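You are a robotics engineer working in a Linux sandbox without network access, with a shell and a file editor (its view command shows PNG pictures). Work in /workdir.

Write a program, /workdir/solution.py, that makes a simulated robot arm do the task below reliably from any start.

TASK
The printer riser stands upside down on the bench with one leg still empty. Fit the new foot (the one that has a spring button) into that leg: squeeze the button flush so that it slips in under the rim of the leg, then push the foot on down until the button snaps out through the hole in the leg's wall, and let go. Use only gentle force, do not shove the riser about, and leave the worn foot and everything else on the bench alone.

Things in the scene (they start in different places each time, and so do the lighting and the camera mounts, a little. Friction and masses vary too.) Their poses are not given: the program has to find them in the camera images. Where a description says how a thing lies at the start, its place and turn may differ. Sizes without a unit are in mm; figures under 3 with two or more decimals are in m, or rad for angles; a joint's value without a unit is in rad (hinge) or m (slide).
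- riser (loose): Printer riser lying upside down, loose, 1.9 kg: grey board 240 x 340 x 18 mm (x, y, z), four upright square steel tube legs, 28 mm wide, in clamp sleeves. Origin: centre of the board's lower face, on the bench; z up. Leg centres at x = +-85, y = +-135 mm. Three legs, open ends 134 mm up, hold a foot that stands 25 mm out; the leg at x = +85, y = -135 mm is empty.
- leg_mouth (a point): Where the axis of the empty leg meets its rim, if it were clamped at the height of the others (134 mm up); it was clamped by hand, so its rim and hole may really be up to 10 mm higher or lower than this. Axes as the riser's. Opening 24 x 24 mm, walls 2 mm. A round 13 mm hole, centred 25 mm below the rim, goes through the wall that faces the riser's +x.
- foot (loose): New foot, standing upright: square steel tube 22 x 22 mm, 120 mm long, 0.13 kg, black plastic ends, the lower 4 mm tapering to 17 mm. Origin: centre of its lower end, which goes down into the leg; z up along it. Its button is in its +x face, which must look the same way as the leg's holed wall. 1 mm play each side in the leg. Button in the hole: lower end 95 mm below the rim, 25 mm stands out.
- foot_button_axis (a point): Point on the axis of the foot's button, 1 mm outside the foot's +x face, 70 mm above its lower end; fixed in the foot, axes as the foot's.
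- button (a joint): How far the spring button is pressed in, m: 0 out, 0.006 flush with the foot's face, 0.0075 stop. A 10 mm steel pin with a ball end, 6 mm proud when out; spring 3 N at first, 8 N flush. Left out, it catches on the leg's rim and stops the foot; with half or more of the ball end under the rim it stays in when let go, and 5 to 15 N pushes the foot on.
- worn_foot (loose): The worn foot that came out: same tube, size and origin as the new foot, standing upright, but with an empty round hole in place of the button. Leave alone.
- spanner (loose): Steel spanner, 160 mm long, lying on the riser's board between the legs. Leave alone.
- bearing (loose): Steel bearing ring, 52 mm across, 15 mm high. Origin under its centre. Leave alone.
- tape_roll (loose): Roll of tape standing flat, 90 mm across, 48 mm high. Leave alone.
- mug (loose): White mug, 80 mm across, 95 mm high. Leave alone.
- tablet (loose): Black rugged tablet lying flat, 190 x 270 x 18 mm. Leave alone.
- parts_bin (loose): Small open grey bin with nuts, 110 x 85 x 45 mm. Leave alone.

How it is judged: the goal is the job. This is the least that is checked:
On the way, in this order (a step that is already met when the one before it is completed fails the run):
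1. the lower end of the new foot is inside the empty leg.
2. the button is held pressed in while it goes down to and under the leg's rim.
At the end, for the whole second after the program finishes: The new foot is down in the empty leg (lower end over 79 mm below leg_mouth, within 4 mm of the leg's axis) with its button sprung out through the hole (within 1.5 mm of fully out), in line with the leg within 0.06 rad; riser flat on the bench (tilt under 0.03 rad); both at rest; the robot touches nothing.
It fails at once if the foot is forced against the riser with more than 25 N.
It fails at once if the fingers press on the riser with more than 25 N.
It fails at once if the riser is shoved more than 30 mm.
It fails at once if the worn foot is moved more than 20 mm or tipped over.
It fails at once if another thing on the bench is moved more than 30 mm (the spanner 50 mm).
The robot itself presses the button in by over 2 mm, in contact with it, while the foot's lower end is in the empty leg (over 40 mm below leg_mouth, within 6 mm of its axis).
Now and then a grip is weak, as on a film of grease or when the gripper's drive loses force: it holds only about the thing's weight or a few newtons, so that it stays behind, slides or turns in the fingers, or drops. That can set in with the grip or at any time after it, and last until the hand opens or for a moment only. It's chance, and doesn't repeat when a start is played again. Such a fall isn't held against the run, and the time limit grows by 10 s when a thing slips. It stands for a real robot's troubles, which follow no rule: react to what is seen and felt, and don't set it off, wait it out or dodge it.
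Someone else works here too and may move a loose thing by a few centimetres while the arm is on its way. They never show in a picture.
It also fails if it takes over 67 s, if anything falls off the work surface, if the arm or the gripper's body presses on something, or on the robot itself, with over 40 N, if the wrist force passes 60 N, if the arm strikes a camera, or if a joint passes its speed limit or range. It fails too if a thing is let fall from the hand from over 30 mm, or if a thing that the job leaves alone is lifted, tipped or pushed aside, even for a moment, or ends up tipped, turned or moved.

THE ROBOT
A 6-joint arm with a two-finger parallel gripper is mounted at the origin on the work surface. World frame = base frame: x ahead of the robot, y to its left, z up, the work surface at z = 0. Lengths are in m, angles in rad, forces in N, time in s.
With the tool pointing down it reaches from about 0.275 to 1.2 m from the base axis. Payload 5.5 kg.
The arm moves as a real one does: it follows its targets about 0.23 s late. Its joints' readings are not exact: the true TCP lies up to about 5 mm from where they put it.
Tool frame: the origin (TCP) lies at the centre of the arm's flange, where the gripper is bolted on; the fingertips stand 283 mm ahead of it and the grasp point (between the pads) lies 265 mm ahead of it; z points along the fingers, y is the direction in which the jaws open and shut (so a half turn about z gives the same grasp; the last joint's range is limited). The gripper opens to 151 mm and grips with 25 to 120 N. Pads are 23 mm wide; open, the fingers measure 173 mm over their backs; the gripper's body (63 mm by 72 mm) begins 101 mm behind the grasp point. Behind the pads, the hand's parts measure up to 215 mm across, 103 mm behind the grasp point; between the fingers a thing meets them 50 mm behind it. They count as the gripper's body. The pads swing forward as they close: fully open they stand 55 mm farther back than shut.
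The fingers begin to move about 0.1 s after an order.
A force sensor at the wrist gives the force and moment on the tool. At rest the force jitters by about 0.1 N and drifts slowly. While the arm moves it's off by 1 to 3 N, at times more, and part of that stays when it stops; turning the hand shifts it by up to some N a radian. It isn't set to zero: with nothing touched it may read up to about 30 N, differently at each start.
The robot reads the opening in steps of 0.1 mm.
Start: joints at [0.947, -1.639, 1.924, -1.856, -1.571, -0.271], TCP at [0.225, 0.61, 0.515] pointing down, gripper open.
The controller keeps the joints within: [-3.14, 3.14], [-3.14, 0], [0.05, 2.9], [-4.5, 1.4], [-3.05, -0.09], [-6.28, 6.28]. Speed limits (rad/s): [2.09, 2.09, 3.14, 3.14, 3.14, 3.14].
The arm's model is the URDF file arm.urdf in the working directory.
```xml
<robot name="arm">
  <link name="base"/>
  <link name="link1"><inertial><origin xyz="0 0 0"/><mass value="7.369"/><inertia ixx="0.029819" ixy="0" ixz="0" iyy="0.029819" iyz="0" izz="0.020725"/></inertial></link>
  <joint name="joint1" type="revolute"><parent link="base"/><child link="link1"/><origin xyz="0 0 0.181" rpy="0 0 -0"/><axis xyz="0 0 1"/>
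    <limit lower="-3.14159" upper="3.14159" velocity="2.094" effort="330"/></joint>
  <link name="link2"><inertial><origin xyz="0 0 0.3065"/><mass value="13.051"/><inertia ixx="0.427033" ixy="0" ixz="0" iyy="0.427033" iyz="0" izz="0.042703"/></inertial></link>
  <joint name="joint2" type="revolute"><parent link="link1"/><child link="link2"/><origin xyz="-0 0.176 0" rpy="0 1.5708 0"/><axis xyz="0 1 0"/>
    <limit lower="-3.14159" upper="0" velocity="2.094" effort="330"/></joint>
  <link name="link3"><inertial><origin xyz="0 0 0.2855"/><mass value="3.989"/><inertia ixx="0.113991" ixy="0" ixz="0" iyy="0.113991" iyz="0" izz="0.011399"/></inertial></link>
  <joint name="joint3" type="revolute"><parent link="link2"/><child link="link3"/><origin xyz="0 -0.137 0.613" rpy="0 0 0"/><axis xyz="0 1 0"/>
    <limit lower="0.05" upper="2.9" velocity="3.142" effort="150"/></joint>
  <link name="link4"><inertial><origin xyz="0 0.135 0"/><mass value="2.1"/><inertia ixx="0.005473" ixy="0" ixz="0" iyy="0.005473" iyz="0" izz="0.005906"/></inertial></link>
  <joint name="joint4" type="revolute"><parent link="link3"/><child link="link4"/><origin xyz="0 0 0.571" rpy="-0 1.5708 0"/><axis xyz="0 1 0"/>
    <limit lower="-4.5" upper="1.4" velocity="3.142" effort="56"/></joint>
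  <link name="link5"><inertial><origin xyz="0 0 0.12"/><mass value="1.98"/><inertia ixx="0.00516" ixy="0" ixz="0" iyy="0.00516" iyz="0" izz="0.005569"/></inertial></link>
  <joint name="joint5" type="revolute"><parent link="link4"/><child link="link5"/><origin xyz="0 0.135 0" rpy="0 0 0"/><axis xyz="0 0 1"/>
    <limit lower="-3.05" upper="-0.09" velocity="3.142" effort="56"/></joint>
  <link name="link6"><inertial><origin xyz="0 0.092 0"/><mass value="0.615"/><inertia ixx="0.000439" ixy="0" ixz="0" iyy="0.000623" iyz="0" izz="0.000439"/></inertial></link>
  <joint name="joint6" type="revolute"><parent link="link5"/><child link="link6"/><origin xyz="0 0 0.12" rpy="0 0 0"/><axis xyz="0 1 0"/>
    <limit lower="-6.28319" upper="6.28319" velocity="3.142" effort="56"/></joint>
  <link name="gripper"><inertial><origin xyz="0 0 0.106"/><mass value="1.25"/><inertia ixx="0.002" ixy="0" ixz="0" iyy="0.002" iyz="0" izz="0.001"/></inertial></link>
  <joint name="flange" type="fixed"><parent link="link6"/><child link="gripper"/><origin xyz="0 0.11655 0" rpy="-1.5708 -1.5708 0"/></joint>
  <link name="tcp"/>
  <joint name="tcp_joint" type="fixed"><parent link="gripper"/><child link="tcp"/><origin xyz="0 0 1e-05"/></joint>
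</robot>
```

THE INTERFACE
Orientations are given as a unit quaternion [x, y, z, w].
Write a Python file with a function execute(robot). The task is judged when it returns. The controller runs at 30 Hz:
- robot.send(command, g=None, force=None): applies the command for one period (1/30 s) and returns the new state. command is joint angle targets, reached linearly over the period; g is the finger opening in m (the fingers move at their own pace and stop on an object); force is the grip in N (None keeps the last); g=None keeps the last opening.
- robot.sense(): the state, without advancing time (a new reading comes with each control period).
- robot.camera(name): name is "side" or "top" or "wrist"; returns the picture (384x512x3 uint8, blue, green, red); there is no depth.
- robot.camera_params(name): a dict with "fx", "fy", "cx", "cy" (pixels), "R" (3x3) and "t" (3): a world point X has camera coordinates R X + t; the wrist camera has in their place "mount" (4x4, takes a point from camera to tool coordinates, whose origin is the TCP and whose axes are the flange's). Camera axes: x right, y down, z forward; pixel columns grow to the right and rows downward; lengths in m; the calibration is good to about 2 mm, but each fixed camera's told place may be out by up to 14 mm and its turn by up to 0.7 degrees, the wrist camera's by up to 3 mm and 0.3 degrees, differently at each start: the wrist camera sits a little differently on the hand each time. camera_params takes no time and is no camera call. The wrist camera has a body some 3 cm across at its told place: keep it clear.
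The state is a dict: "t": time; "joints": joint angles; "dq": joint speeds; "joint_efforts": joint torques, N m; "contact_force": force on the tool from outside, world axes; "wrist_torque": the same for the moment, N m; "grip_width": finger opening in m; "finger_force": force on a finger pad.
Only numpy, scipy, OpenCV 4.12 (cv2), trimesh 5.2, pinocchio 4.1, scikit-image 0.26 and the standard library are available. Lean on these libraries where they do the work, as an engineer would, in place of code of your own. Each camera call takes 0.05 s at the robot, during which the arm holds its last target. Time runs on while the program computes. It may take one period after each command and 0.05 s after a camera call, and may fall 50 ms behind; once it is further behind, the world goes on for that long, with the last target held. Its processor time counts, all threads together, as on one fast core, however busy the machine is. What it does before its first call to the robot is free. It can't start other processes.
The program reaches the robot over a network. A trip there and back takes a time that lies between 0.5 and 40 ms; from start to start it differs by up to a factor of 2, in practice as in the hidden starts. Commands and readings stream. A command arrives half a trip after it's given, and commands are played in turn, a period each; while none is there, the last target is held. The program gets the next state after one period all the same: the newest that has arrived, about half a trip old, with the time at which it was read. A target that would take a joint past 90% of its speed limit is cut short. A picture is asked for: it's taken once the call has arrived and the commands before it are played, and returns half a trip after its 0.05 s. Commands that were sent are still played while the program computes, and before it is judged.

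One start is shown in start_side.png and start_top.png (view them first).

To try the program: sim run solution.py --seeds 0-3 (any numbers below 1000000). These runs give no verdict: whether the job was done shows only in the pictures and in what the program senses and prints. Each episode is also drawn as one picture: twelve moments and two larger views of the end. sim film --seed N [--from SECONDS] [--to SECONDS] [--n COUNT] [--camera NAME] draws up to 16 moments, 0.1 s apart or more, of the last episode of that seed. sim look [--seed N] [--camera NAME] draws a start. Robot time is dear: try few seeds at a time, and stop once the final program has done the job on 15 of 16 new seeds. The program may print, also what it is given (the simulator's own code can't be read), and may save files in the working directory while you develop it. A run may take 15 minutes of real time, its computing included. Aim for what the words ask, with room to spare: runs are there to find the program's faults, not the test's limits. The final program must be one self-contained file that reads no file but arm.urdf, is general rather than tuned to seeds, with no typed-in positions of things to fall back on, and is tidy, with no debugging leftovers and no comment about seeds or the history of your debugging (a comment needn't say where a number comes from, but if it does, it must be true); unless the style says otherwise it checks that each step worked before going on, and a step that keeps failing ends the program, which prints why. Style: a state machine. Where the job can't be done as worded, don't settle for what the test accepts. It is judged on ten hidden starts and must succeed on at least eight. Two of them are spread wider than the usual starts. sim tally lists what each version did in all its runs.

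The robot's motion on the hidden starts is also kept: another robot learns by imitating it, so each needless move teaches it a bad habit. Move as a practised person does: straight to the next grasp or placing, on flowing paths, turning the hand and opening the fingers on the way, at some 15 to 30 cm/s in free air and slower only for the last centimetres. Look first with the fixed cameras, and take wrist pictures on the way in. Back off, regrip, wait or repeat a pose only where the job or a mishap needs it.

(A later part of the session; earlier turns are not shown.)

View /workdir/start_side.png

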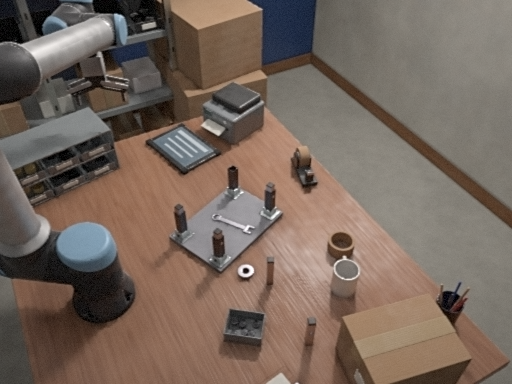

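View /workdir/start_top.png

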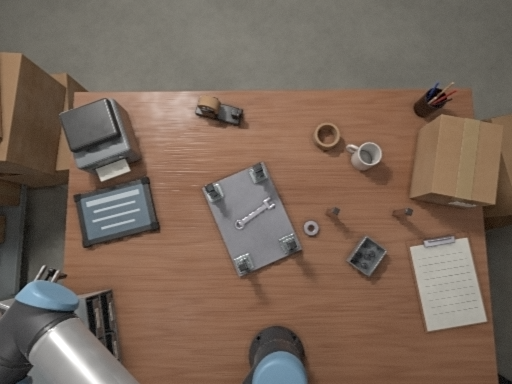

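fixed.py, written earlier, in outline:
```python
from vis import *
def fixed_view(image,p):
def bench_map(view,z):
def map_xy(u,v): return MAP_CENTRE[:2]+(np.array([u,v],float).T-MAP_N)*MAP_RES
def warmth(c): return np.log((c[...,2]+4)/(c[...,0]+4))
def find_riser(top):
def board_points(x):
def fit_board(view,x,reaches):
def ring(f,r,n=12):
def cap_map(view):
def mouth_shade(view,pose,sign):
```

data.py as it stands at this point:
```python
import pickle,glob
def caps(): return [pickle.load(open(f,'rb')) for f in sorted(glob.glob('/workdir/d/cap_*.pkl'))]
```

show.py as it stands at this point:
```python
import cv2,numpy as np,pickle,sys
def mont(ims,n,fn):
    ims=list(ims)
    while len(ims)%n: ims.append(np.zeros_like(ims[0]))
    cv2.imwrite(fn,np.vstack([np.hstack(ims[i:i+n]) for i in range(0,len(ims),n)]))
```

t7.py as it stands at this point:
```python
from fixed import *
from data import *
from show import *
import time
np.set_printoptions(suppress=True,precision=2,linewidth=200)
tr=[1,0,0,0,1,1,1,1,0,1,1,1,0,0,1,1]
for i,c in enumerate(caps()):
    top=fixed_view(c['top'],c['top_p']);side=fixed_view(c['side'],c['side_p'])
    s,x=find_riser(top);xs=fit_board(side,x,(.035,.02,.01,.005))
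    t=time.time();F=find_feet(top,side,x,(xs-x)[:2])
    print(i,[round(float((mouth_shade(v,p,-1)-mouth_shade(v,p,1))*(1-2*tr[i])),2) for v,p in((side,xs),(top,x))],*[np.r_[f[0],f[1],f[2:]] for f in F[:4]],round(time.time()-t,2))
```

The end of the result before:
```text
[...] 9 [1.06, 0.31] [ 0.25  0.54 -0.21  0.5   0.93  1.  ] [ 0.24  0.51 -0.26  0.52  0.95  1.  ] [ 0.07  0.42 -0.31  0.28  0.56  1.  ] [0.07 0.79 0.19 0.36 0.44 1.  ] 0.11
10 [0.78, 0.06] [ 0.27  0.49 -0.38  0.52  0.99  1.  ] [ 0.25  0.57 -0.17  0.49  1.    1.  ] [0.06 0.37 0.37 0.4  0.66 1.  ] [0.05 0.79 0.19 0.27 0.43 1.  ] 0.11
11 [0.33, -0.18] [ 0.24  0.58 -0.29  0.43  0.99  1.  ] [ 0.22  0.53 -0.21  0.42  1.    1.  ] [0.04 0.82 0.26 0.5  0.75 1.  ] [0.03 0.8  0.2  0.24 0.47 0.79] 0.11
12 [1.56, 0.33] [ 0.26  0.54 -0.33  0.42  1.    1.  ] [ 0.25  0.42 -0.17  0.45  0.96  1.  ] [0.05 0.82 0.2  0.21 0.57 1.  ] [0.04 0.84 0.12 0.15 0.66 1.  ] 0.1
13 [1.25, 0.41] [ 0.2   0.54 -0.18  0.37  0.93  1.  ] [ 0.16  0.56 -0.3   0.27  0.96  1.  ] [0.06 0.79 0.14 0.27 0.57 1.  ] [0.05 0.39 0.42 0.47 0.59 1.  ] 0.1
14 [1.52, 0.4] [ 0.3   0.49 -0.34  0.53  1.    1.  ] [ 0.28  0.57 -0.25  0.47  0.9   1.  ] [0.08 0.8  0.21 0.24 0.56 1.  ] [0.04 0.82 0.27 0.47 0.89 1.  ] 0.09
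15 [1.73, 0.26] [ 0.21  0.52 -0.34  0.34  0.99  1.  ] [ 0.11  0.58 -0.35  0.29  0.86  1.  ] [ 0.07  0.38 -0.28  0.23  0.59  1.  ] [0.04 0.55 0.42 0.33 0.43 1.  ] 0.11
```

```bash
cd /workdir; cat > t8.py <<'E'
from fixed import *
from data import *
from show import *
np.set_printoptions(suppress=True,precision=2,linewidth=200)
T=[]
for i in (1,13,15):
    c=caps()[i]
    top=fixed_view(c['top'],c['top_p']);side=fixed_view(c['side'],c['side_p'])
    s,x=find_riser(top);xs=fit_board(side,x,(.035,.02,.01,.005))
    F=find_feet(top,side,x,(xs-x)[:2])
    print(*[np.r_[f[0],f[1],f[2:]] for f in F if f[1][1]<0],sep='\n');print()
    for v in (top,side):
        a,im=cap_map(v)
        for q in (im.astype(np.uint8),cv2.cvtColor(np.clip(a*500,0,255).astype(np.uint8),8)): T.append(cv2.resize(q[50:190,110:230],None,fx=4,fy=4))
mont(T,4,'m.png')
E
python3 t8.py
```

View /workdir/m.png

```text
[ 0.29  0.59 -0.32  0.46  1.    1.  ]
[ 0.05  0.45 -0.1   0.48  1.    1.  ]
[ 0.02  0.78 -0.29  0.29  0.59  1.  ]
[ 0.02  0.33 -0.32  0.21  0.57  1.  ]
[ 0.01  0.39 -0.13  0.21  0.58  1.  ]
[ 0.01  0.31 -0.26  0.21  0.53  1.  ]
[ 0.01  0.39 -0.24  0.22  0.49  1.  ]
[ 0.01  0.79 -0.17  0.25  0.92  0.2 ]
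[ 0.    0.57 -0.29  0.21  0.91  0.2 ]
[ 0.    0.81 -0.21  0.16  1.    0.2 ]
[ 0.    0.76 -0.35  0.18  0.06  0.2 ]

[ 0.2   0.54 -0.18  0.37  0.93  1.  ]
[ 0.16  0.56 -0.3   0.27  0.96  1.  ]
[ 0.02  0.28 -0.29  0.22  0.56  1.  ]
[ 0.02  0.39 -0.13  0.33  0.51  1.  ]
[ 0.01  0.39 -0.1   0.17  0.64  1.  ]
[ 0.01  0.36 -0.26  0.19  0.57  1.  ]
[ 0.    0.75 -0.17  0.33  0.76  0.2 ]
[ 0.    0.55 -0.26  0.25  0.98  0.2 ]
[ 0.    0.7  -0.14  0.24  0.83  0.2 ]
[ 0.    0.53 -0.14  0.21  0.95  0.2 ]
[ 0.    0.75 -0.12  0.24  0.82  0.2 ]
[ 0.    0.5  -0.49  0.15  0.66  0.2 ]
[ 0.    0.82 -0.47  0.25  0.54  0.2 ]
[ 0.    0.72 -0.19  0.22  0.65  0.2 ]
[ 0.    0.72 -0.12  0.17  0.71  0.2 ]

[ 0.21  0.52 -0.34  0.34  0.99  1.  ]
[ 0.11  0.58 -0.35  0.29  0.86  1.  ]
[ 0.07  0.38 -0.28  0.23  0.59  1.  ]
[ 0.01  0.36 -0.12  0.23  0.57  1.  ]
[ 0.01  0.73 -0.1   0.26  0.94  0.2 ]
[ 0.    0.76 -0.15  0.26  0.87  0.2 ]
[ 0.    0.74 -0.17  0.27  0.79  0.2 ]
[ 0.    0.5  -0.29  0.19  1.    0.2 ]
[ 0.    0.71 -0.1   0.22  0.88  0.2 ]
[ 0.    0.69 -0.14  0.21  0.89  0.2 ]
[ 0.    0.56 -0.31  0.19  0.86  0.2 ]
[ 0.    0.52 -0.45  0.16  0.94  0.2 ]
[ 0.    0.82 -0.48  0.24  0.44  0.2 ]
```

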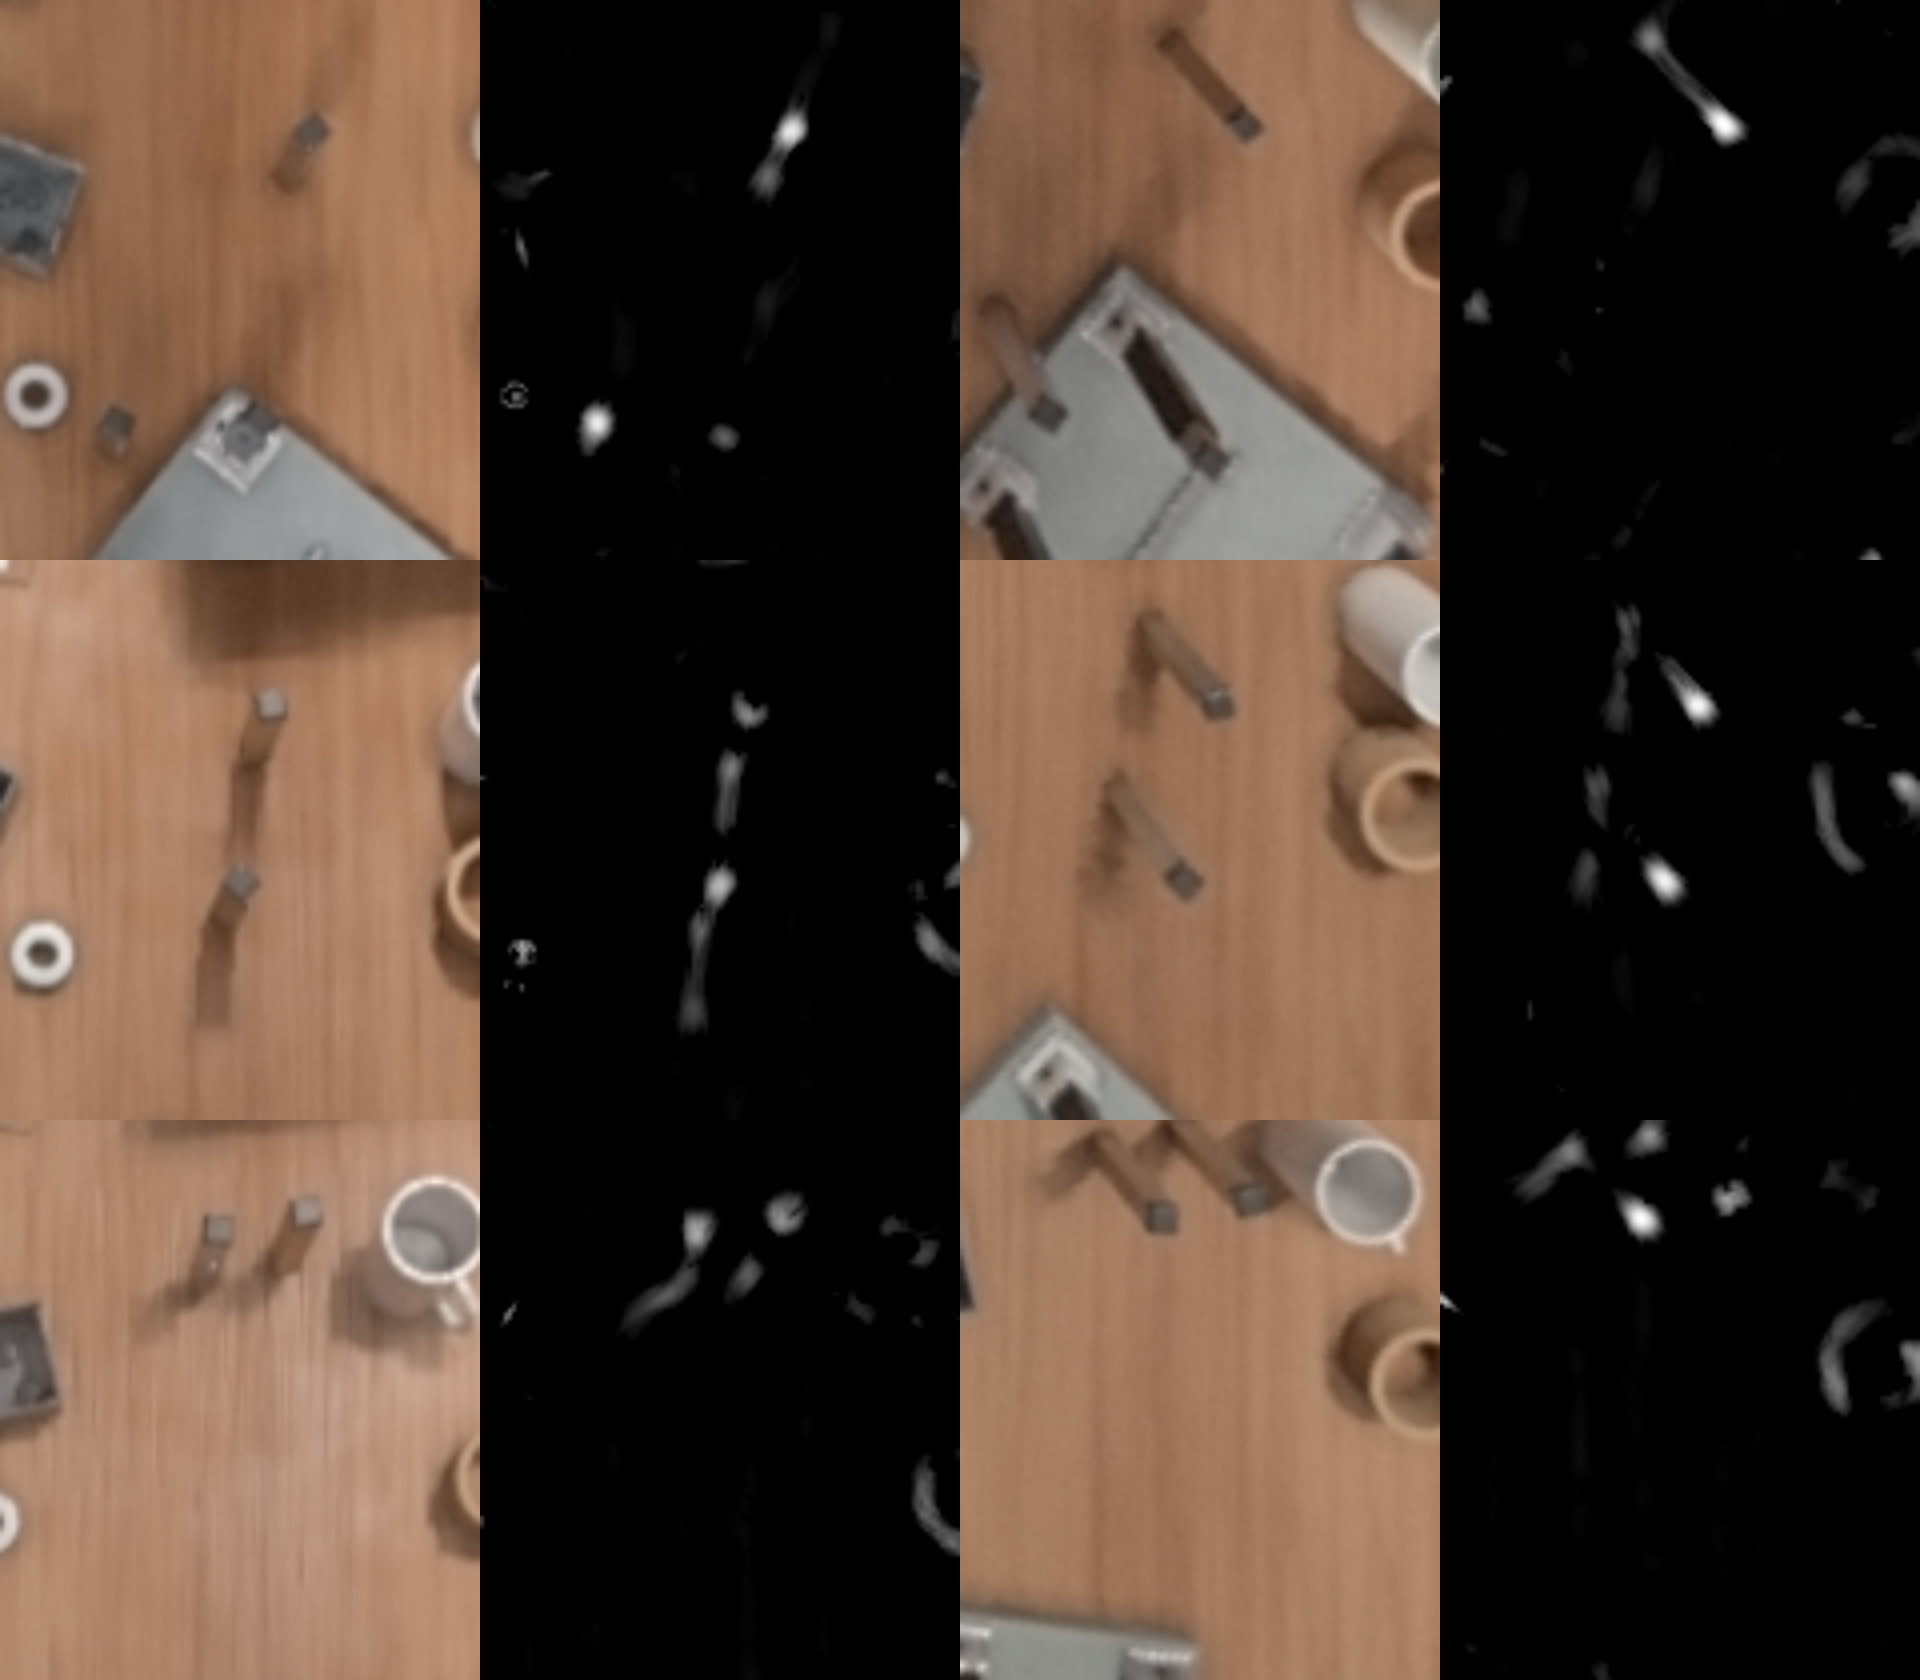

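```bash
cd /workdir; cat > p1.py <<'E'
"""Fit the new foot into the empty leg of the upside-down printer riser.

The foot is gripped with one fingertip just over the middle of its button, so the grip itself
squeezes the button flush. It is lowered into the leg until the fingertips touch the rim, which
leaves the ball under the rim. The shut fingers then push on the foot's top until the button snaps
out. Lengths are in m, angles in rad, forces in N.
"""
import cv2
import numpy as np
import pinocchio as pin
from scipy.optimize import least_squares
from scipy.spatial.transform import Rotation

cv2.setNumThreads(1)

# The parts.
BOARD = np.array([0.240, 0.340, 0.018])
MOUTH = np.array([0.085, -0.135, 0.134])
LEG_SIDE = 0.028
FOOT_SIDE = 0.022
FOOT_LENGTH = 0.120
CAP_SIDE = 0.0208           # the foot's plastic top as the wrist camera sees it
CAP_HEIGHT = 0.004
BUTTON_DROP = 0.050         # from the foot's top to the button's axis
STAND_OUT = 0.025           # of a fitted foot

# The hand.
DT = 1 / 30
TIP = 0.283                 # from the flange to the shut fingertips
LINK = 0.080                # radius on which the pads swing
PAD_HALF = 0.0105
EXPOSURE = 0.05             # a picture is this much older than the state that follows it

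UP = np.array([0.0, 0.0, 1.0])
QUARTER = np.pi / 2


class Failure(Exception):
    """The job cannot be carried on."""


def rot_z(angle):
    c, s = np.cos(angle), np.sin(angle)
    return np.array([[c, -s, 0], [s, c, 0], [0, 0, 1.0]])


def rot_y(angle):
    c, s = np.cos(angle), np.sin(angle)
    return np.array([[c, 0, s], [0, 1.0, 0], [-s, 0, c]])


def wrap(angle, period=2 * np.pi):
    return (angle + period / 2) % period - period / 2


def unit(v):
    return v / np.maximum(np.linalg.norm(v, axis=-1, keepdims=True), 1e-12)


def limited(v, most):
    return v * min(1.0, most / max(np.linalg.norm(v), 1e-12))


def transform(frame, points):
    return points @ frame[:3, :3].T + frame[:3, 3]


def swing(width):
    """How far the fingertips stand back from their shut position at this opening."""
    return LINK - np.sqrt(LINK ** 2 - (width / 2 + 0.0005) ** 2)


def box(xs, ys, zs):
    return np.array([[x, y, z] for x in xs for y in ys for z in zs])


# ---------------------------------------------------------------------------------------- motion

class Arm:
    """Streams smooth moves. A pose is [x, y, z of the shut fingertips, yaw, pitch]."""

    AXES = (slice(0, 2), slice(2, 3), slice(3, 4), slice(4, 5))
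    BRAKING = (0.6, 0.6, 4.0, 2.5)

    def __init__(self, robot, model):
        self.robot = robot
        self.model, self.data = model, model.createData()
        self.frame = model.getFrameId("tcp")
        self.state = robot.sense()
        self.joints = np.array(self.state["joints"])
        tool = self.forward(self.joints)
        self.pose = np.r_[transform(tool, TIP * UP), np.arctan2(tool[1, 0], tool[0, 0]), 0.0]
        self.velocity = np.zeros(5)
        self.opening = self.grip = None
        self.force_zero = np.array(self.state["contact_force"])

    def forward(self, joints):
        pin.framesForwardKinematics(self.model, self.data, joints)
        return self.data.oMf[self.frame].homogeneous.copy()

    @staticmethod
    def rotation(pose):
        return rot_z(pose[3]) @ np.diag([1.0, -1.0, -1.0]) @ rot_y(pose[4])

    def inverse(self, pose):
        rotation = self.rotation(pose)
        flange = pose[:3] - TIP * rotation[:, 2]
        joints = self.joints.copy()
        for _ in range(10):
            tool = self.forward(joints)
            error = np.r_[flange - tool[:3, 3], pin.log3(rotation @ tool[:3, :3].T)]
            if np.abs(error).max() < 1e-6:
                break
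            jacobian = pin.computeFrameJacobian(self.model, self.data, joints, self.frame,
                                                pin.LOCAL_WORLD_ALIGNED)
            joints += np.linalg.solve(jacobian, error)
        if (np.abs(error).max() > 1e-4 or np.any(joints < self.model.lowerPositionLimit + 0.02)
                or np.any(joints > self.model.upperPositionLimit - 0.02)):
            raise Failure("the pose %s is out of reach" % np.round(pose, 3))
        return joints

    @property
    def time(self):
        return self.state["t"]

    @property
    def width(self):
        return self.state["grip_width"]

    @property
    def tool(self):
        return self.forward(np.array(self.state["joints"]))

    @property
    def tip(self):
        return transform(self.tool, TIP * UP)

    @property
    def force(self):
        return self.state["contact_force"] - self.force_zero

    def nearest_yaw(self, yaw):
        """The equivalent of yaw that takes the least turn within the last joint's range."""
        turn = wrap(yaw - self.pose[3])
        if abs(self.joints[5] - turn) > 5.2:
            turn -= 2 * np.pi * np.sign(turn)
        return self.pose[3] + turn

    def send(self):
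        self.joints = self.inverse(self.pose)
        self.state = self.robot.send(self.joints, self.opening, self.grip)

    def steer(self, goal, speed=0.28, climb=0.22):
        """One period of motion towards goal, with bounded speed and acceleration."""
        wanted = np.zeros(5)
        for axes, braking, most in zip(self.AXES, self.BRAKING, (speed, climb, 1.8, 1.0)):
            error = goal[axes] - self.pose[axes]
            distance, slack = np.linalg.norm(error), braking * DT / 2
            pace = min(most, np.sqrt(2 * braking * distance + slack ** 2) - slack, distance / DT)
            wanted[axes] = unit(error) * pace
        wanted[:3] = limited(wanted[:3], 0.30)
        for axes, braking in zip(self.AXES, self.BRAKING):
            self.velocity[axes] += limited(wanted[axes] - self.velocity[axes], 1.5 * braking * DT)
        self.pose = self.pose + self.velocity * DT
        self.send()

    def hold(self, seconds=DT):
        self.velocity[:] = 0
        for _ in range(round(seconds / DT)):
            self.send()

    def off(self, goal):
        """Horizontal distance and angle that still part the real hand from goal."""
        tool = self.tool
        angle = np.linalg.norm(pin.log3(self.rotation(goal) @ tool[:3, :3].T))
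        return np.linalg.norm(goal[:2] - transform(tool, TIP * UP)[:2]), angle


# ---------------------------------------------------------------------------------------- images

class View:
    """A picture together with the place it was taken from."""

    def __init__(self, image, params, camera):
        self.colour = image.astype(np.float32)
        self.grey = cv2.cvtColor(self.colour, cv2.COLOR_BGR2GRAY)
        self.hidden = np.zeros(self.grey.shape, np.float32)
        self.lens = np.array([[params["fx"], 0, params["cx"]], [0, params["fy"], params["cy"]],
                              [0, 0, 1]])
        self.place(camera)

    @classmethod
    def fixed(cls, robot, name):
        params = robot.camera_params(name)
        world = np.eye(4)
        world[:3, :3], world[:3, 3] = params["R"], params["t"]
        return cls(robot.camera(name), params, np.linalg.inv(world))

    def place(self, camera):
        self.eye = camera[:3, 3]
        self.matrix = self.lens @ np.linalg.inv(camera)[:3]

    def project(self, points):
        h = transform(self.matrix, points)
        return h[..., :2] / np.maximum(h[..., 2:], 1e-3)

    def at_height(self, pixel, z):
        ray = np.linalg.solve(self.matrix[:, :3], np.r_[pixel, 1])
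        return self.eye + ray * (z - self.eye[2]) / ray[2]

    @staticmethod
    def sample(layer, pixels):
        grid = pixels.reshape(-1, pixels.shape[-2], 2).astype(np.float32)
        values = cv2.remap(layer, grid, None, cv2.INTER_CUBIC, borderMode=cv2.BORDER_REPLICATE)
        return values.reshape(pixels.shape[:-1] + layer.shape[2:])

    def hide(self, corners):
        """Mark the convex body with these corners as standing in the way."""
        hull = cv2.convexHull(np.round(self.project(corners)).astype(np.int32))
        cv2.fillConvexPoly(self.hidden, hull, 1.0)

    def sees(self, points):
        pixels = self.project(np.atleast_2d(points))
        inside = np.all((pixels > 3) & (pixels < np.array(self.grey.shape[::-1]) - 4), axis=-1)
        return inside & (self.sample(self.hidden, np.clip(pixels, 0, 1000)) < 0.5)

    def plan(self, layer, centre, yaw, half, step, outside=None):
        """The layer as seen from straight above on the level plane through centre."""
        axes = rot_z(yaw)[:, :2] * step
        plane = np.vstack([np.c_[axes, centre - half * axes.sum(1)], [0, 0, 1]])
        border = cv2.BORDER_REPLICATE if outside is None else cv2.BORDER_CONSTANT
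        return cv2.warpPerspective(layer, self.matrix @ plane, (2 * half + 1, 2 * half + 1),
                                   flags=cv2.INTER_LINEAR | cv2.WARP_INVERSE_MAP,
                                   borderMode=border, borderValue=outside or 0)

    def edges(self, points, outward, tangent, reach, reverse=0.0):
        """Edges near the points that get brighter outward: pixels, image normals, contrasts.

        Edges that get darker count too, weakened by the factor reverse.
        """
        pixels = self.project(points)
        along = unit(self.project(points + 1e-3 * tangent) - pixels)
        normal = along[:, ::-1] * [-1, 1]
        normal *= np.sign(np.sum(normal * (self.project(points + 1e-3 * outward) - pixels), 1))[:, None]
        steps = np.arange(-reach - 1, reach + 1.01, 0.5)
        grid = (pixels[:, None, None] + steps[:, None] * normal[:, None, None]
                + np.array([-1, 0, 1])[:, None, None] * along[:, None, None])
        profile = self.sample(self.grey, grid).mean(1)
        slope, steps = profile[:, 2:] - profile[:, :-2], steps[1:-1]
        slope = np.maximum(slope, -reverse * slope)
        k = 1 + np.argmax((slope * np.exp(-0.5 * (steps / reach) ** 2))[:, 1:-1], 1)
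        a, b, c = (slope[np.arange(len(k)), k + i] for i in (-1, 0, 1))
        shift = steps[k] + 0.5 * np.clip(0.5 * (a - c) / np.minimum(a - 2 * b + c, -1e-3), -1, 1)
        return pixels + shift[:, None] * normal, normal, b * (b >= a) * (b >= c)


def warmth(colour):
    """Log of red over blue: high on the wooden bench, near zero on grey things."""
    return np.log((np.maximum(colour[..., 2], 0) + 4) / (np.maximum(colour[..., 0], 0) + 4))


def robust_step(jacobian, residual, weight, scale):
    """The Gauss-Newton step under a Cauchy loss."""
    step = np.zeros(jacobian.shape[1])
    for i in range(6):
        w = weight / (1 + ((residual + jacobian @ step) / (scale * max(1, 3 - i))) ** 2)
        normal = jacobian.T @ (jacobian * w[:, None]) + 1e-6 * np.eye(len(step))
        step = -np.linalg.solve(normal, jacobian.T @ (w * residual))
    return step


# --------------------------------------------------------------------------------- fixed cameras

MAP_CENTRE, MAP_HALF, MAP_STEP = np.array([0.6, 0.0, 0.0]), 190, 0.003


def bench_map(view, z):
    return view.plan(view.colour, MAP_CENTRE + z * UP, 0, MAP_HALF, MAP_STEP)


def map_place(column, row):
    return MAP_CENTRE[:2] + (np.array([column, row]) - MAP_HALF) * MAP_STEP


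def outside_board(xy, riser):
    """How far a place lies outside the board of the riser at [x, y, yaw]."""
    local = (xy - riser[:2]) @ rot_z(riser[2])[:2, :2]
    return np.max(np.abs(local) - BOARD[:2] / 2, axis=-1)


def find_board(view):
    """[x, y, yaw] of the grey rectangle of the board's size that is surrounded by bench."""
    tint = warmth(bench_map(view, BOARD[2]))
    grey = np.clip(1.5 - 2 * np.abs(tint) / np.percentile(tint, 70), 0, 1).astype(np.float32)
    grey = cv2.resize(grey, None, fx=1 / 3, fy=1 / 3, interpolation=cv2.INTER_AREA)
    cells = np.mgrid[-28:29, -28:29].T * 3 * MAP_STEP
    matches = []
    for yaw in np.arange(0, np.pi, np.pi / 30):
        distance = outside_board(cells, np.array([0, 0, yaw]))
        inner, outer = (distance < 0) & (distance > -0.04), (distance > 0) & (distance < 0.03)
        match = cv2.filter2D(grey, -1, inner / inner.sum() - outer / outer.sum(),
                             borderType=cv2.BORDER_REPLICATE)
        _, score, _, (column, row) = cv2.minMaxLoc(match)
        matches.append((score, *map_place(3 * column + 1, 3 * row + 1), yaw))
    score, *pose = max(matches)
    return fit_board(view, np.array(pose), (0.014, 0.007, 0.004)) if score > 0.45 else None


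def fit_board(view, pose, reaches):
    """Move the board's pose onto the colour edges around it."""
    layer = cv2.GaussianBlur(view.colour[..., 2] - 1.5 * view.colour[..., 0], (0, 0), 1)
    along = np.linspace(-0.42, 0.42, 15)[:, None]
    for reach in reaches:
        sides = [rot_z(pose[2] + k * QUARTER) for k in range(4)]
        arms = np.vstack([side[:, 0] * BOARD[k % 2] / 2 + along * BOARD[1 - k % 2] * side[:, 1]
                          for k, side in enumerate(sides)])
        normals = np.repeat([side[:, 0] for side in sides], len(along), axis=0)
        steps = np.linspace(-1, 1, 31) * (reach + 0.003)
        points = np.r_[pose[:2], BOARD[2]] + arms[:, None] + steps[:, None] * normals[:, None]
        profile = view.sample(layer, view.project(points))
        shift = steps[1:-1][np.argmax(profile[:, 2:] - profile[:, :-2], 1)]
        jacobian = np.c_[normals[:, :2], np.cross(arms, normals)[:, 2]]
        pose = pose + robust_step(jacobian, -shift, 1.0, reach / 3)
    return pose


def mouth_of(riser):
    return np.r_[riser[:2], 0] + rot_z(riser[2]) @ MOUTH


def turned_round(riser):
    return riser + [0, 0, np.pi]


def mouth_shade(view, riser):
    """Log brightness of the darkest spot at the leg's mouth; an open tube is black inside."""
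    near = (-0.003, 0, 0.003)
    points = mouth_of(riser) + box(near, near, np.linspace(-0.002, 0.014, 9))
    values = view.sample(cv2.GaussianBlur(view.grey, (0, 0), 0.7), view.project(points))
    return np.log(8 + max(values.min(), 0))


def spot_map(plan):
    """High where a plan at 3 mm a pixel has a grey spot the size of a foot's cap."""
    def dip(layer, floor):
        angles = np.arange(12) * np.pi / 6
        shifts = np.round(8 * np.c_[np.sin(angles), np.cos(angles)]).astype(int)
        around = np.partition([np.roll(layer, shift, (0, 1)) for shift in shifts], 3, axis=0)[3]
        return np.clip((around - layer) / np.maximum(around, floor), 0, 1)

    plan = cv2.GaussianBlur(plan, (0, 0), 1.2)
    return dip(plan[..., 2] - plan[..., 0], 20) * np.sqrt(0.4 + dip(plan[..., 2], 30))


def find_feet(top, side, riser, side_shift):
    """Places that look like a standing foot from both cameras, as (score, xy), best first."""
    plan = bench_map(top, FOOT_LENGTH)
    spots = spot_map(plan)
    side_spots = cv2.dilate(spot_map(bench_map(side, FOOT_LENGTH)), np.ones((11, 11)))
    side_spots = np.roll(side_spots, np.round(-side_shift[::-1] / MAP_STEP).astype(int), (0, 1))
    tint = warmth(cv2.GaussianBlur(plan, (0, 0), 1))
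    radius = np.hypot(*np.mgrid[-30:31, -30:31])
    found = []
    for row, column in np.argwhere((spots == cv2.dilate(spots, np.ones((11, 11)))) & (spots > 0.12)):
        xy = map_place(column, row)
        patch = tint[max(row - 30, 0):row + 31, max(column - 30, 0):column + 31]
        if patch.shape != radius.shape or outside_board(xy, riser) < 0.005 or np.hypot(*xy) < 0.3:
            continue
        wood, around = max(np.percentile(patch, 65), 0.1), patch[(radius > 7) & (radius < 12)]
        bare = np.mean(np.abs(around - wood) < 0.25 * wood)
        greyer = np.clip((np.median(around) - tint[row, column]) / (0.25 * wood), 0.1, 1)
        found.append((spots[row, column] * (0.3 + side_spots[row, column]) * bare ** 3 * greyer, xy))
    return sorted(found, key=lambda item: -item[0])


# ---------------------------------------------------------------------------------- wrist camera

def search_square(view, centre, side, radius, yaws, reverse):
    """The best dark level square within radius of centre: (score up to 1, centre, yaw)."""
    step = 0.001
    h, r = round(side / 2 / step), round(radius / step)
    n = r + h + 3
    mid, low, high = (slice(n - r + shift, n + r + 1 + shift) for shift in (0, -h, h))
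    best = (0.0, centre, 0.0)
    for yaw in yaws:
        plan = cv2.GaussianBlur(view.plan(view.grey, centre, yaw, n, step), (0, 0), 1.0)
        gx, gy = cv2.Sobel(plan, -1, 1, 0, scale=1 / 8), cv2.Sobel(plan, -1, 0, 1, scale=1 / 8)
        scale = (1 - view.plan(view.hidden, centre, yaw, n, step, 1.0)) / (cv2.magnitude(gx, gy) + 2)
        gx, gy = cv2.blur(gx * scale, (1, 2 * h - 3)), cv2.blur(gy * scale, (2 * h - 3, 1))
        score = 1.0
        for edge in (-gx[mid, low], gx[mid, high], -gy[low, mid], gy[high, mid]):
            score = score * (np.maximum(edge, -reverse * edge) + 0.02)
        _, top, _, (column, row) = cv2.minMaxLoc(score)
        if top ** 0.25 > best[0]:
            best = (top ** 0.25, centre + rot_z(yaw) @ [column - r, row - r, 0] * step, yaw)
    return best


def fit_square(view, centre, yaw, side, skirt, reverse):
    """Fit a square to the edges around it: (share of the outline found, centre, yaw, side).

    Its dark colour reaches down by skirt on the faces that the camera sees.
    """
    along = np.linspace(-0.38, 0.38, 9)[:, None]

    def outline(x):
        points, outward = [], []
        for k in range(4):
            axes = rot_z(x[2] + k * QUARTER)
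            middle = np.r_[x[:2], centre[2]] + axes[:, 0] * x[3] / 2
            middle[2] -= skirt * ((view.eye - middle) @ axes[:, 0] > 0)
            points.append(middle + along * x[3] * axes[:, 1])
            outward.append(np.tile(axes[:, 0], (len(along), 1)))
        return np.vstack(points), np.vstack(outward)

    x = np.r_[centre[:2], yaw, side]
    for reach in (3, 2, 1.5):
        points, outward = outline(x)
        tangent = np.cross(UP, outward)
        pixels, normal, contrast = view.edges(points, outward, tangent, reach, reverse)
        weight = np.clip(contrast / 8, 0, 1) * view.sees(points)
        residual = np.sum((view.project(points) - pixels) * normal, 1)
        gain = np.sum((view.project(points + 1e-4 * outward) - view.project(points)) * normal, 1) / 1e-4
        lever = -np.sum((points - np.r_[x[:2], 0]) * tangent, 1)
        jacobian = gain[:, None] * np.c_[outward[:, :2], lever, np.full(len(lever), 0.5)]
        step = robust_step(np.vstack([jacobian, [0, 0, 0, 300]]), np.r_[residual, 300 * (x[3] - side)],
                           np.r_[weight, 1], 0.5)
        x += step
    share = np.mean(weight * (np.abs(residual + jacobian @ step) < 0.8))
    return share, np.r_[x[:2], centre[2]], x[2], x[3]
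E
cat > t7.py <<'E'
from p1 import *
from data import *
import time
np.set_printoptions(suppress=True,precision=2,linewidth=200)
class R:
    def __init__(s,c):s.c=c
    def camera(s,n):return s.c[n]
    def camera_params(s,n):return s.c[n+'_p']
tr=[1,0,0,0,1,1,1,1,0,1,1,1,0,0,1,1]
for i,c in enumerate(caps()):
    t=time.time();top=View.fixed(R(c),'top');side=View.fixed(R(c),'side')
    x=find_board(top);xs=fit_board(side,x,(.035,.02,.01,.005))
    F=find_feet(top,side,x,(xs-x)[:2])
    print(i,x,round(float((mouth_shade(side,turned_round(xs))-mouth_shade(side,xs))*(1-2*tr[i])),2),*[np.r_[f[0],f[1]] for f in F[:4]],round(time.time()-t,2))
E
python3 t7.py
```

```text
0 [0.63 0.08 0.88] 1.21 [ 0.44  0.52 -0.2 ] [ 0.43  0.53 -0.26] [0.07 0.81 0.27] [0.04 0.36 0.4 ] 0.24
1 [0.6  0.05 2.25] 1.74 [ 0.51  0.59 -0.32] [ 0.21  0.45 -0.1 ] [0.07 0.83 0.26] [0.04 0.39 0.35] 0.19
2 [0.56 0.06 2.29] 0.46 [ 0.45  0.48 -0.38] [ 0.35  0.61 -0.31] [0.08 0.83 0.24] [0.05 0.8  0.18] 0.17
3 [0.52 0.22 1.95] 1.61 [ 0.52  0.53 -0.29] [ 0.49  0.5  -0.2 ] [0.06 0.84 0.26] [0.04 0.35 0.39] 0.18
4 [0.54 0.2  0.03] 0.83 [ 0.42  0.51 -0.16] [ 0.41  0.44 -0.2 ] [0.09 0.81 0.25] [0.03 0.79 0.19] 0.2
5 [0.5  0.06 3.06] 2.08 [ 0.5   0.58 -0.22] [ 0.44  0.52 -0.43] [0.08 0.82 0.25] [0.04 0.55 0.37] 0.2
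6 [0.48 0.19 2.8 ] 1.58 [ 0.42  0.52 -0.18] [ 0.37  0.55 -0.26] [0.06 0.82 0.25] [0.02 0.82 0.12] 0.21
7 [0.55 0.16 1.04] 0.64 [ 0.47  0.49 -0.41] [ 0.4   0.48 -0.23] [0.09 0.82 0.25] [0.04 0.34 0.4 ] 0.22
8 [0.51 0.19 1.45] 0.68 [ 0.46  0.61 -0.23] [ 0.42  0.52 -0.32] [0.07 0.84 0.26] [0.04 0.49 0.35] 0.2
9 [0.57 0.06 2.04] 1.04 [ 0.4   0.51 -0.26] [ 0.38  0.54 -0.2 ] [0.06 0.82 0.25] [0.03 0.78 0.13] 0.17
10 [0.48 0.18 0.07] 0.76 [ 0.44  0.48 -0.37] [ 0.38  0.57 -0.17] [0.06 0.8  0.25] [0.03 0.37 0.37] 0.17
11 [0.55 0.15 0.5 ] 0.35 [ 0.4   0.58 -0.29] [ 0.38  0.53 -0.21] [0.06 0.82 0.26] [ 0.04  0.69 -0.25] 0.18
12 [0.53 0.19 0.81] 1.49 [ 0.44  0.54 -0.33] [ 0.39  0.43 -0.17] [0.08 0.84 0.26] [0.03 0.82 0.2 ] 0.2
13 [0.53 0.2  2.31] 1.22 [ 0.38  0.54 -0.18] [ 0.38  0.56 -0.31] [0.07 0.82 0.26] [0.04 0.39 0.42] 0.19
14 [0.61 0.19 0.32] 1.58 [ 0.5   0.49 -0.34] [ 0.4   0.57 -0.25] [0.12 0.82 0.27] [0.03 0.8  0.2 ] 0.18
15 [0.45 0.22 0.15] 1.7 [ 0.4   0.52 -0.34] [ 0.21  0.59 -0.35] [0.08 0.82 0.26] [0.03 0.8  0.19] 0.18
```

```bash
cd /workdir; cat > rec.py <<'E'

# ---- development recorder
import pickle as _pk, time as _tm, traceback as _tb
class _Rec:
    def __init__(s,r): s.r=r; s.o={'log':[],'pics':[],'params':{},'notes':[]}
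    def sense(s): return s.r.sense()
    def send(s,q,g=None,force=None):
        st=s.r.send(q,g,force); s.o['log'].append((np.array(q),g,force,st)); return st
    def camera_params(s,n):
        p=s.r.camera_params(n); s.o['params'][n]=p; return p
    def camera(s,n):
        im=s.r.camera(n); s.o['pics'].append(dict(cam=n,im=im,b=s.r.sense(),n=len(s.o['log']))); return im
    def note(s,*a): s.o['notes'].append((len(s.o['log']),len(s.o['pics']),a))
_execute=execute
def execute(robot):
    r=_Rec(robot)
    try: _execute(r)
    except Exception: print(_tb.format_exc())
    finally:
        fn='/workdir/d/run_%d.pkl'%(_tm.time()*1e4); _pk.dump(r.o,open(fn,'wb')); print('REC',fn)
E
cat > run.sh <<'E'
#!/bin/bash
# run.sh program seeds tag
cat $1 rec.py > dev.py
sim run dev.py --seeds $2 > out.txt
python3 - $3 <<'P'
import re,os,sys
t=open('out.txt').read()
for m in re.finditer(r'seed (\d+): .*?REC (\S+)',t,re.S): os.rename(m[2],'d/%s_%s.pkl'%(sys.argv[1],m[1]))
print(re.sub(r' *REC \S+\n','',t).replace('(forces smoothed over 0.04 s; joint_speed as a share of its limit)',''))
P
E
chmod +x run.sh
cat > ex2b.py <<'E'
MODEL=pin.buildModelFromUrdf('arm.urdf')
def execute(robot):
    top=View.fixed(robot,'top');side=View.fixed(robot,'side')
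    x=find_board(top);xs=fit_board(side,x,(.035,.02,.01,.005));sh=(xs-x)[:2]
    F=find_feet(top,side,x,sh)
    if mouth_shade(side,turned_round(xs))<mouth_shade(side,xs): x=turned_round(x)
    x[:2]+=sh*.4
    feet=sorted([np.r_[f[1]+sh*.4,.12,0] for f in F[:2]],key=lambda f:-f[1])
    arm=Arm(robot,MODEL);P=robot.camera_params('wrist');arm.grip=40
    def snap():
        im=robot.camera('wrist');s=robot.sense()
        v=View(im,P,arm.forward(s['joints']-.05*s['dq'])@P['mount'])
        for i,f in enumerate(feet):
            if v.sees(f[:3])[0]:
                sc,c,y=search_square(v,f[:3],.021,.035,np.arange(12)*np.pi/24,.5)
                sh,c,y,sd=fit_square(v,c,y,CAP_SIDE,.004,.5)
                if sc>.45 and sh>.55 and np.linalg.norm(c-feet[1-i][:3])>.03 and abs(sd-.0208)<.0015: f[:]=[*c,y]
    snap()
    def go(g,every=9,tol=.004):
        n=0
        while True:
            G=np.array(g());arm.steer(G);n+=1
            if every and n%every==0 and arm.pose[1]<.35: snap()
            if np.linalg.norm(arm.tip-G[:3])<tol and arm.off(G)[1]<.03: return
    A,B=feet;y0=arm.pose[3]
    go(lambda:[*A[:2],.23 if arm.pose[1]>0 else .19,y0,0],tol=.05)
    arm.opening=.038
    yaw=lambda f,y:y+wrap(f[3]-y,QUARTER)
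    y1=yaw(A,y0)
    go(lambda:[*A[:2],.19,yaw(A,y1),0],tol=.02)
    go(lambda:[*A[:2],.132,yaw(A,y1),0],every=7,tol=.002);snap()
    arm.opening=0.;arm.hold(.5);arm.force_zero=arm.state['contact_force'].copy();robot.note('touch',A.copy())
    while arm.force[2]<5 and arm.pose[2]>.11:
        arm.pose[2]-=.004*DT;arm.send()
    arm.hold(.4);robot.note('touched')
    go(lambda:[*A[:2],.19,yaw(A,y1),0],every=0,tol=.02);arm.opening=.038
    y2=yaw(B,y0-QUARTER)
    go(lambda:[*B[:2],.19,yaw(B,y2),0],tol=.02)
    go(lambda:[*B[:2],.135,yaw(B,y2),0],every=7,tol=.004)
    go(lambda:[*B[:2],.19,yaw(B,y2),0],every=0,tol=.02)
    y3=yaw(B,y2-QUARTER)
    go(lambda:[*B[:2],.19,yaw(B,y3),0],tol=.02)
    robot.note('feet',feet,x)
E
cat p1.py ex2b.py > ex2.py; ./run.sh ex2.py 20-29 c
```

```text
seed 20: ran (18.58 s, 0.11 s of it while the program computed)
  peaks : {'wrist_N': 14.16, 'joint_speed': 0.51}; upsets: ['foot was moved 26 mm at 4.5 s']
  printed:
seed 21: ran (17.28 s, 0.12 s of it while the program computed)
  peaks : {'wrist_N': 14.03, 'joint_speed': 0.52}
  printed:
seed 22: ran (17.7 s, 0.12 s of it while the program computed)
  peaks : {'wrist_N': 13.51, 'joint_speed': 0.52}
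  printed:
seed 23: ran (17.97 s, 0.11 s of it while the program computed)
  peaks : {'wrist_N': 14.73, 'joint_speed': 0.54}; upsets: ['foot was moved 27 mm at 3.9 s']
  printed:
seed 24: ran (17.12 s, 0.1 s of it while the program computed)
  peaks : {'wrist_N': 13.18, 'joint_speed': 0.52}; upsets: ['foot was moved 35 mm at 3.6 s']
  printed:
seed 25: ran (19.47 s, 0.11 s of it while the program computed)
  peaks : {'wrist_N': 1.6, 'joint_speed': 0.52}
  printed:
seed 26: ran (17.84 s, 0.11 s of it while the program computed)
  peaks : {'wrist_N': 15.27, 'joint_speed': 0.52}
  printed:
seed 27: ran (17.38 s, 0.11 s of it while the program computed)
  peaks : {'wrist_N': 13.46, 'joint_speed': 0.51}; upsets: ['foot was moved 32 mm at 3.9 s']
  printed:
seed 28: ran (17.0 s, 0.12 s of it while the program computed)
  peaks : {'wrist_N': 14.53, 'joint_speed': 0.52}
  printed:
seed 29: ran (17.48 s, 0.11 s of it while the program computed)
  peaks : {'wrist_N': 13.84, 'joint_speed': 0.52}
  printed:
seed 20 drawn, picture: /workdir/pics/film_28_20.png
seed 21 drawn, picture: /workdir/pics/film_28_21.png
seed 22 drawn, picture: /workdir/pics/film_28_22.png
seed 23 drawn, picture: /workdir/pics/film_28_23.png
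seed 24 drawn, picture: /workdir/pics/film_28_24.png
seed 25 drawn, picture: /workdir/pics/film_28_25.png
seed 26 drawn, picture: /workdir/pics/film_28_26.png
seed 27 drawn, picture: /workdir/pics/film_28_27.png
seed 28 drawn, picture: /workdir/pics/film_28_28.png
seed 29 drawn, picture: /workdir/pics/film_28_29.png
10 run
```

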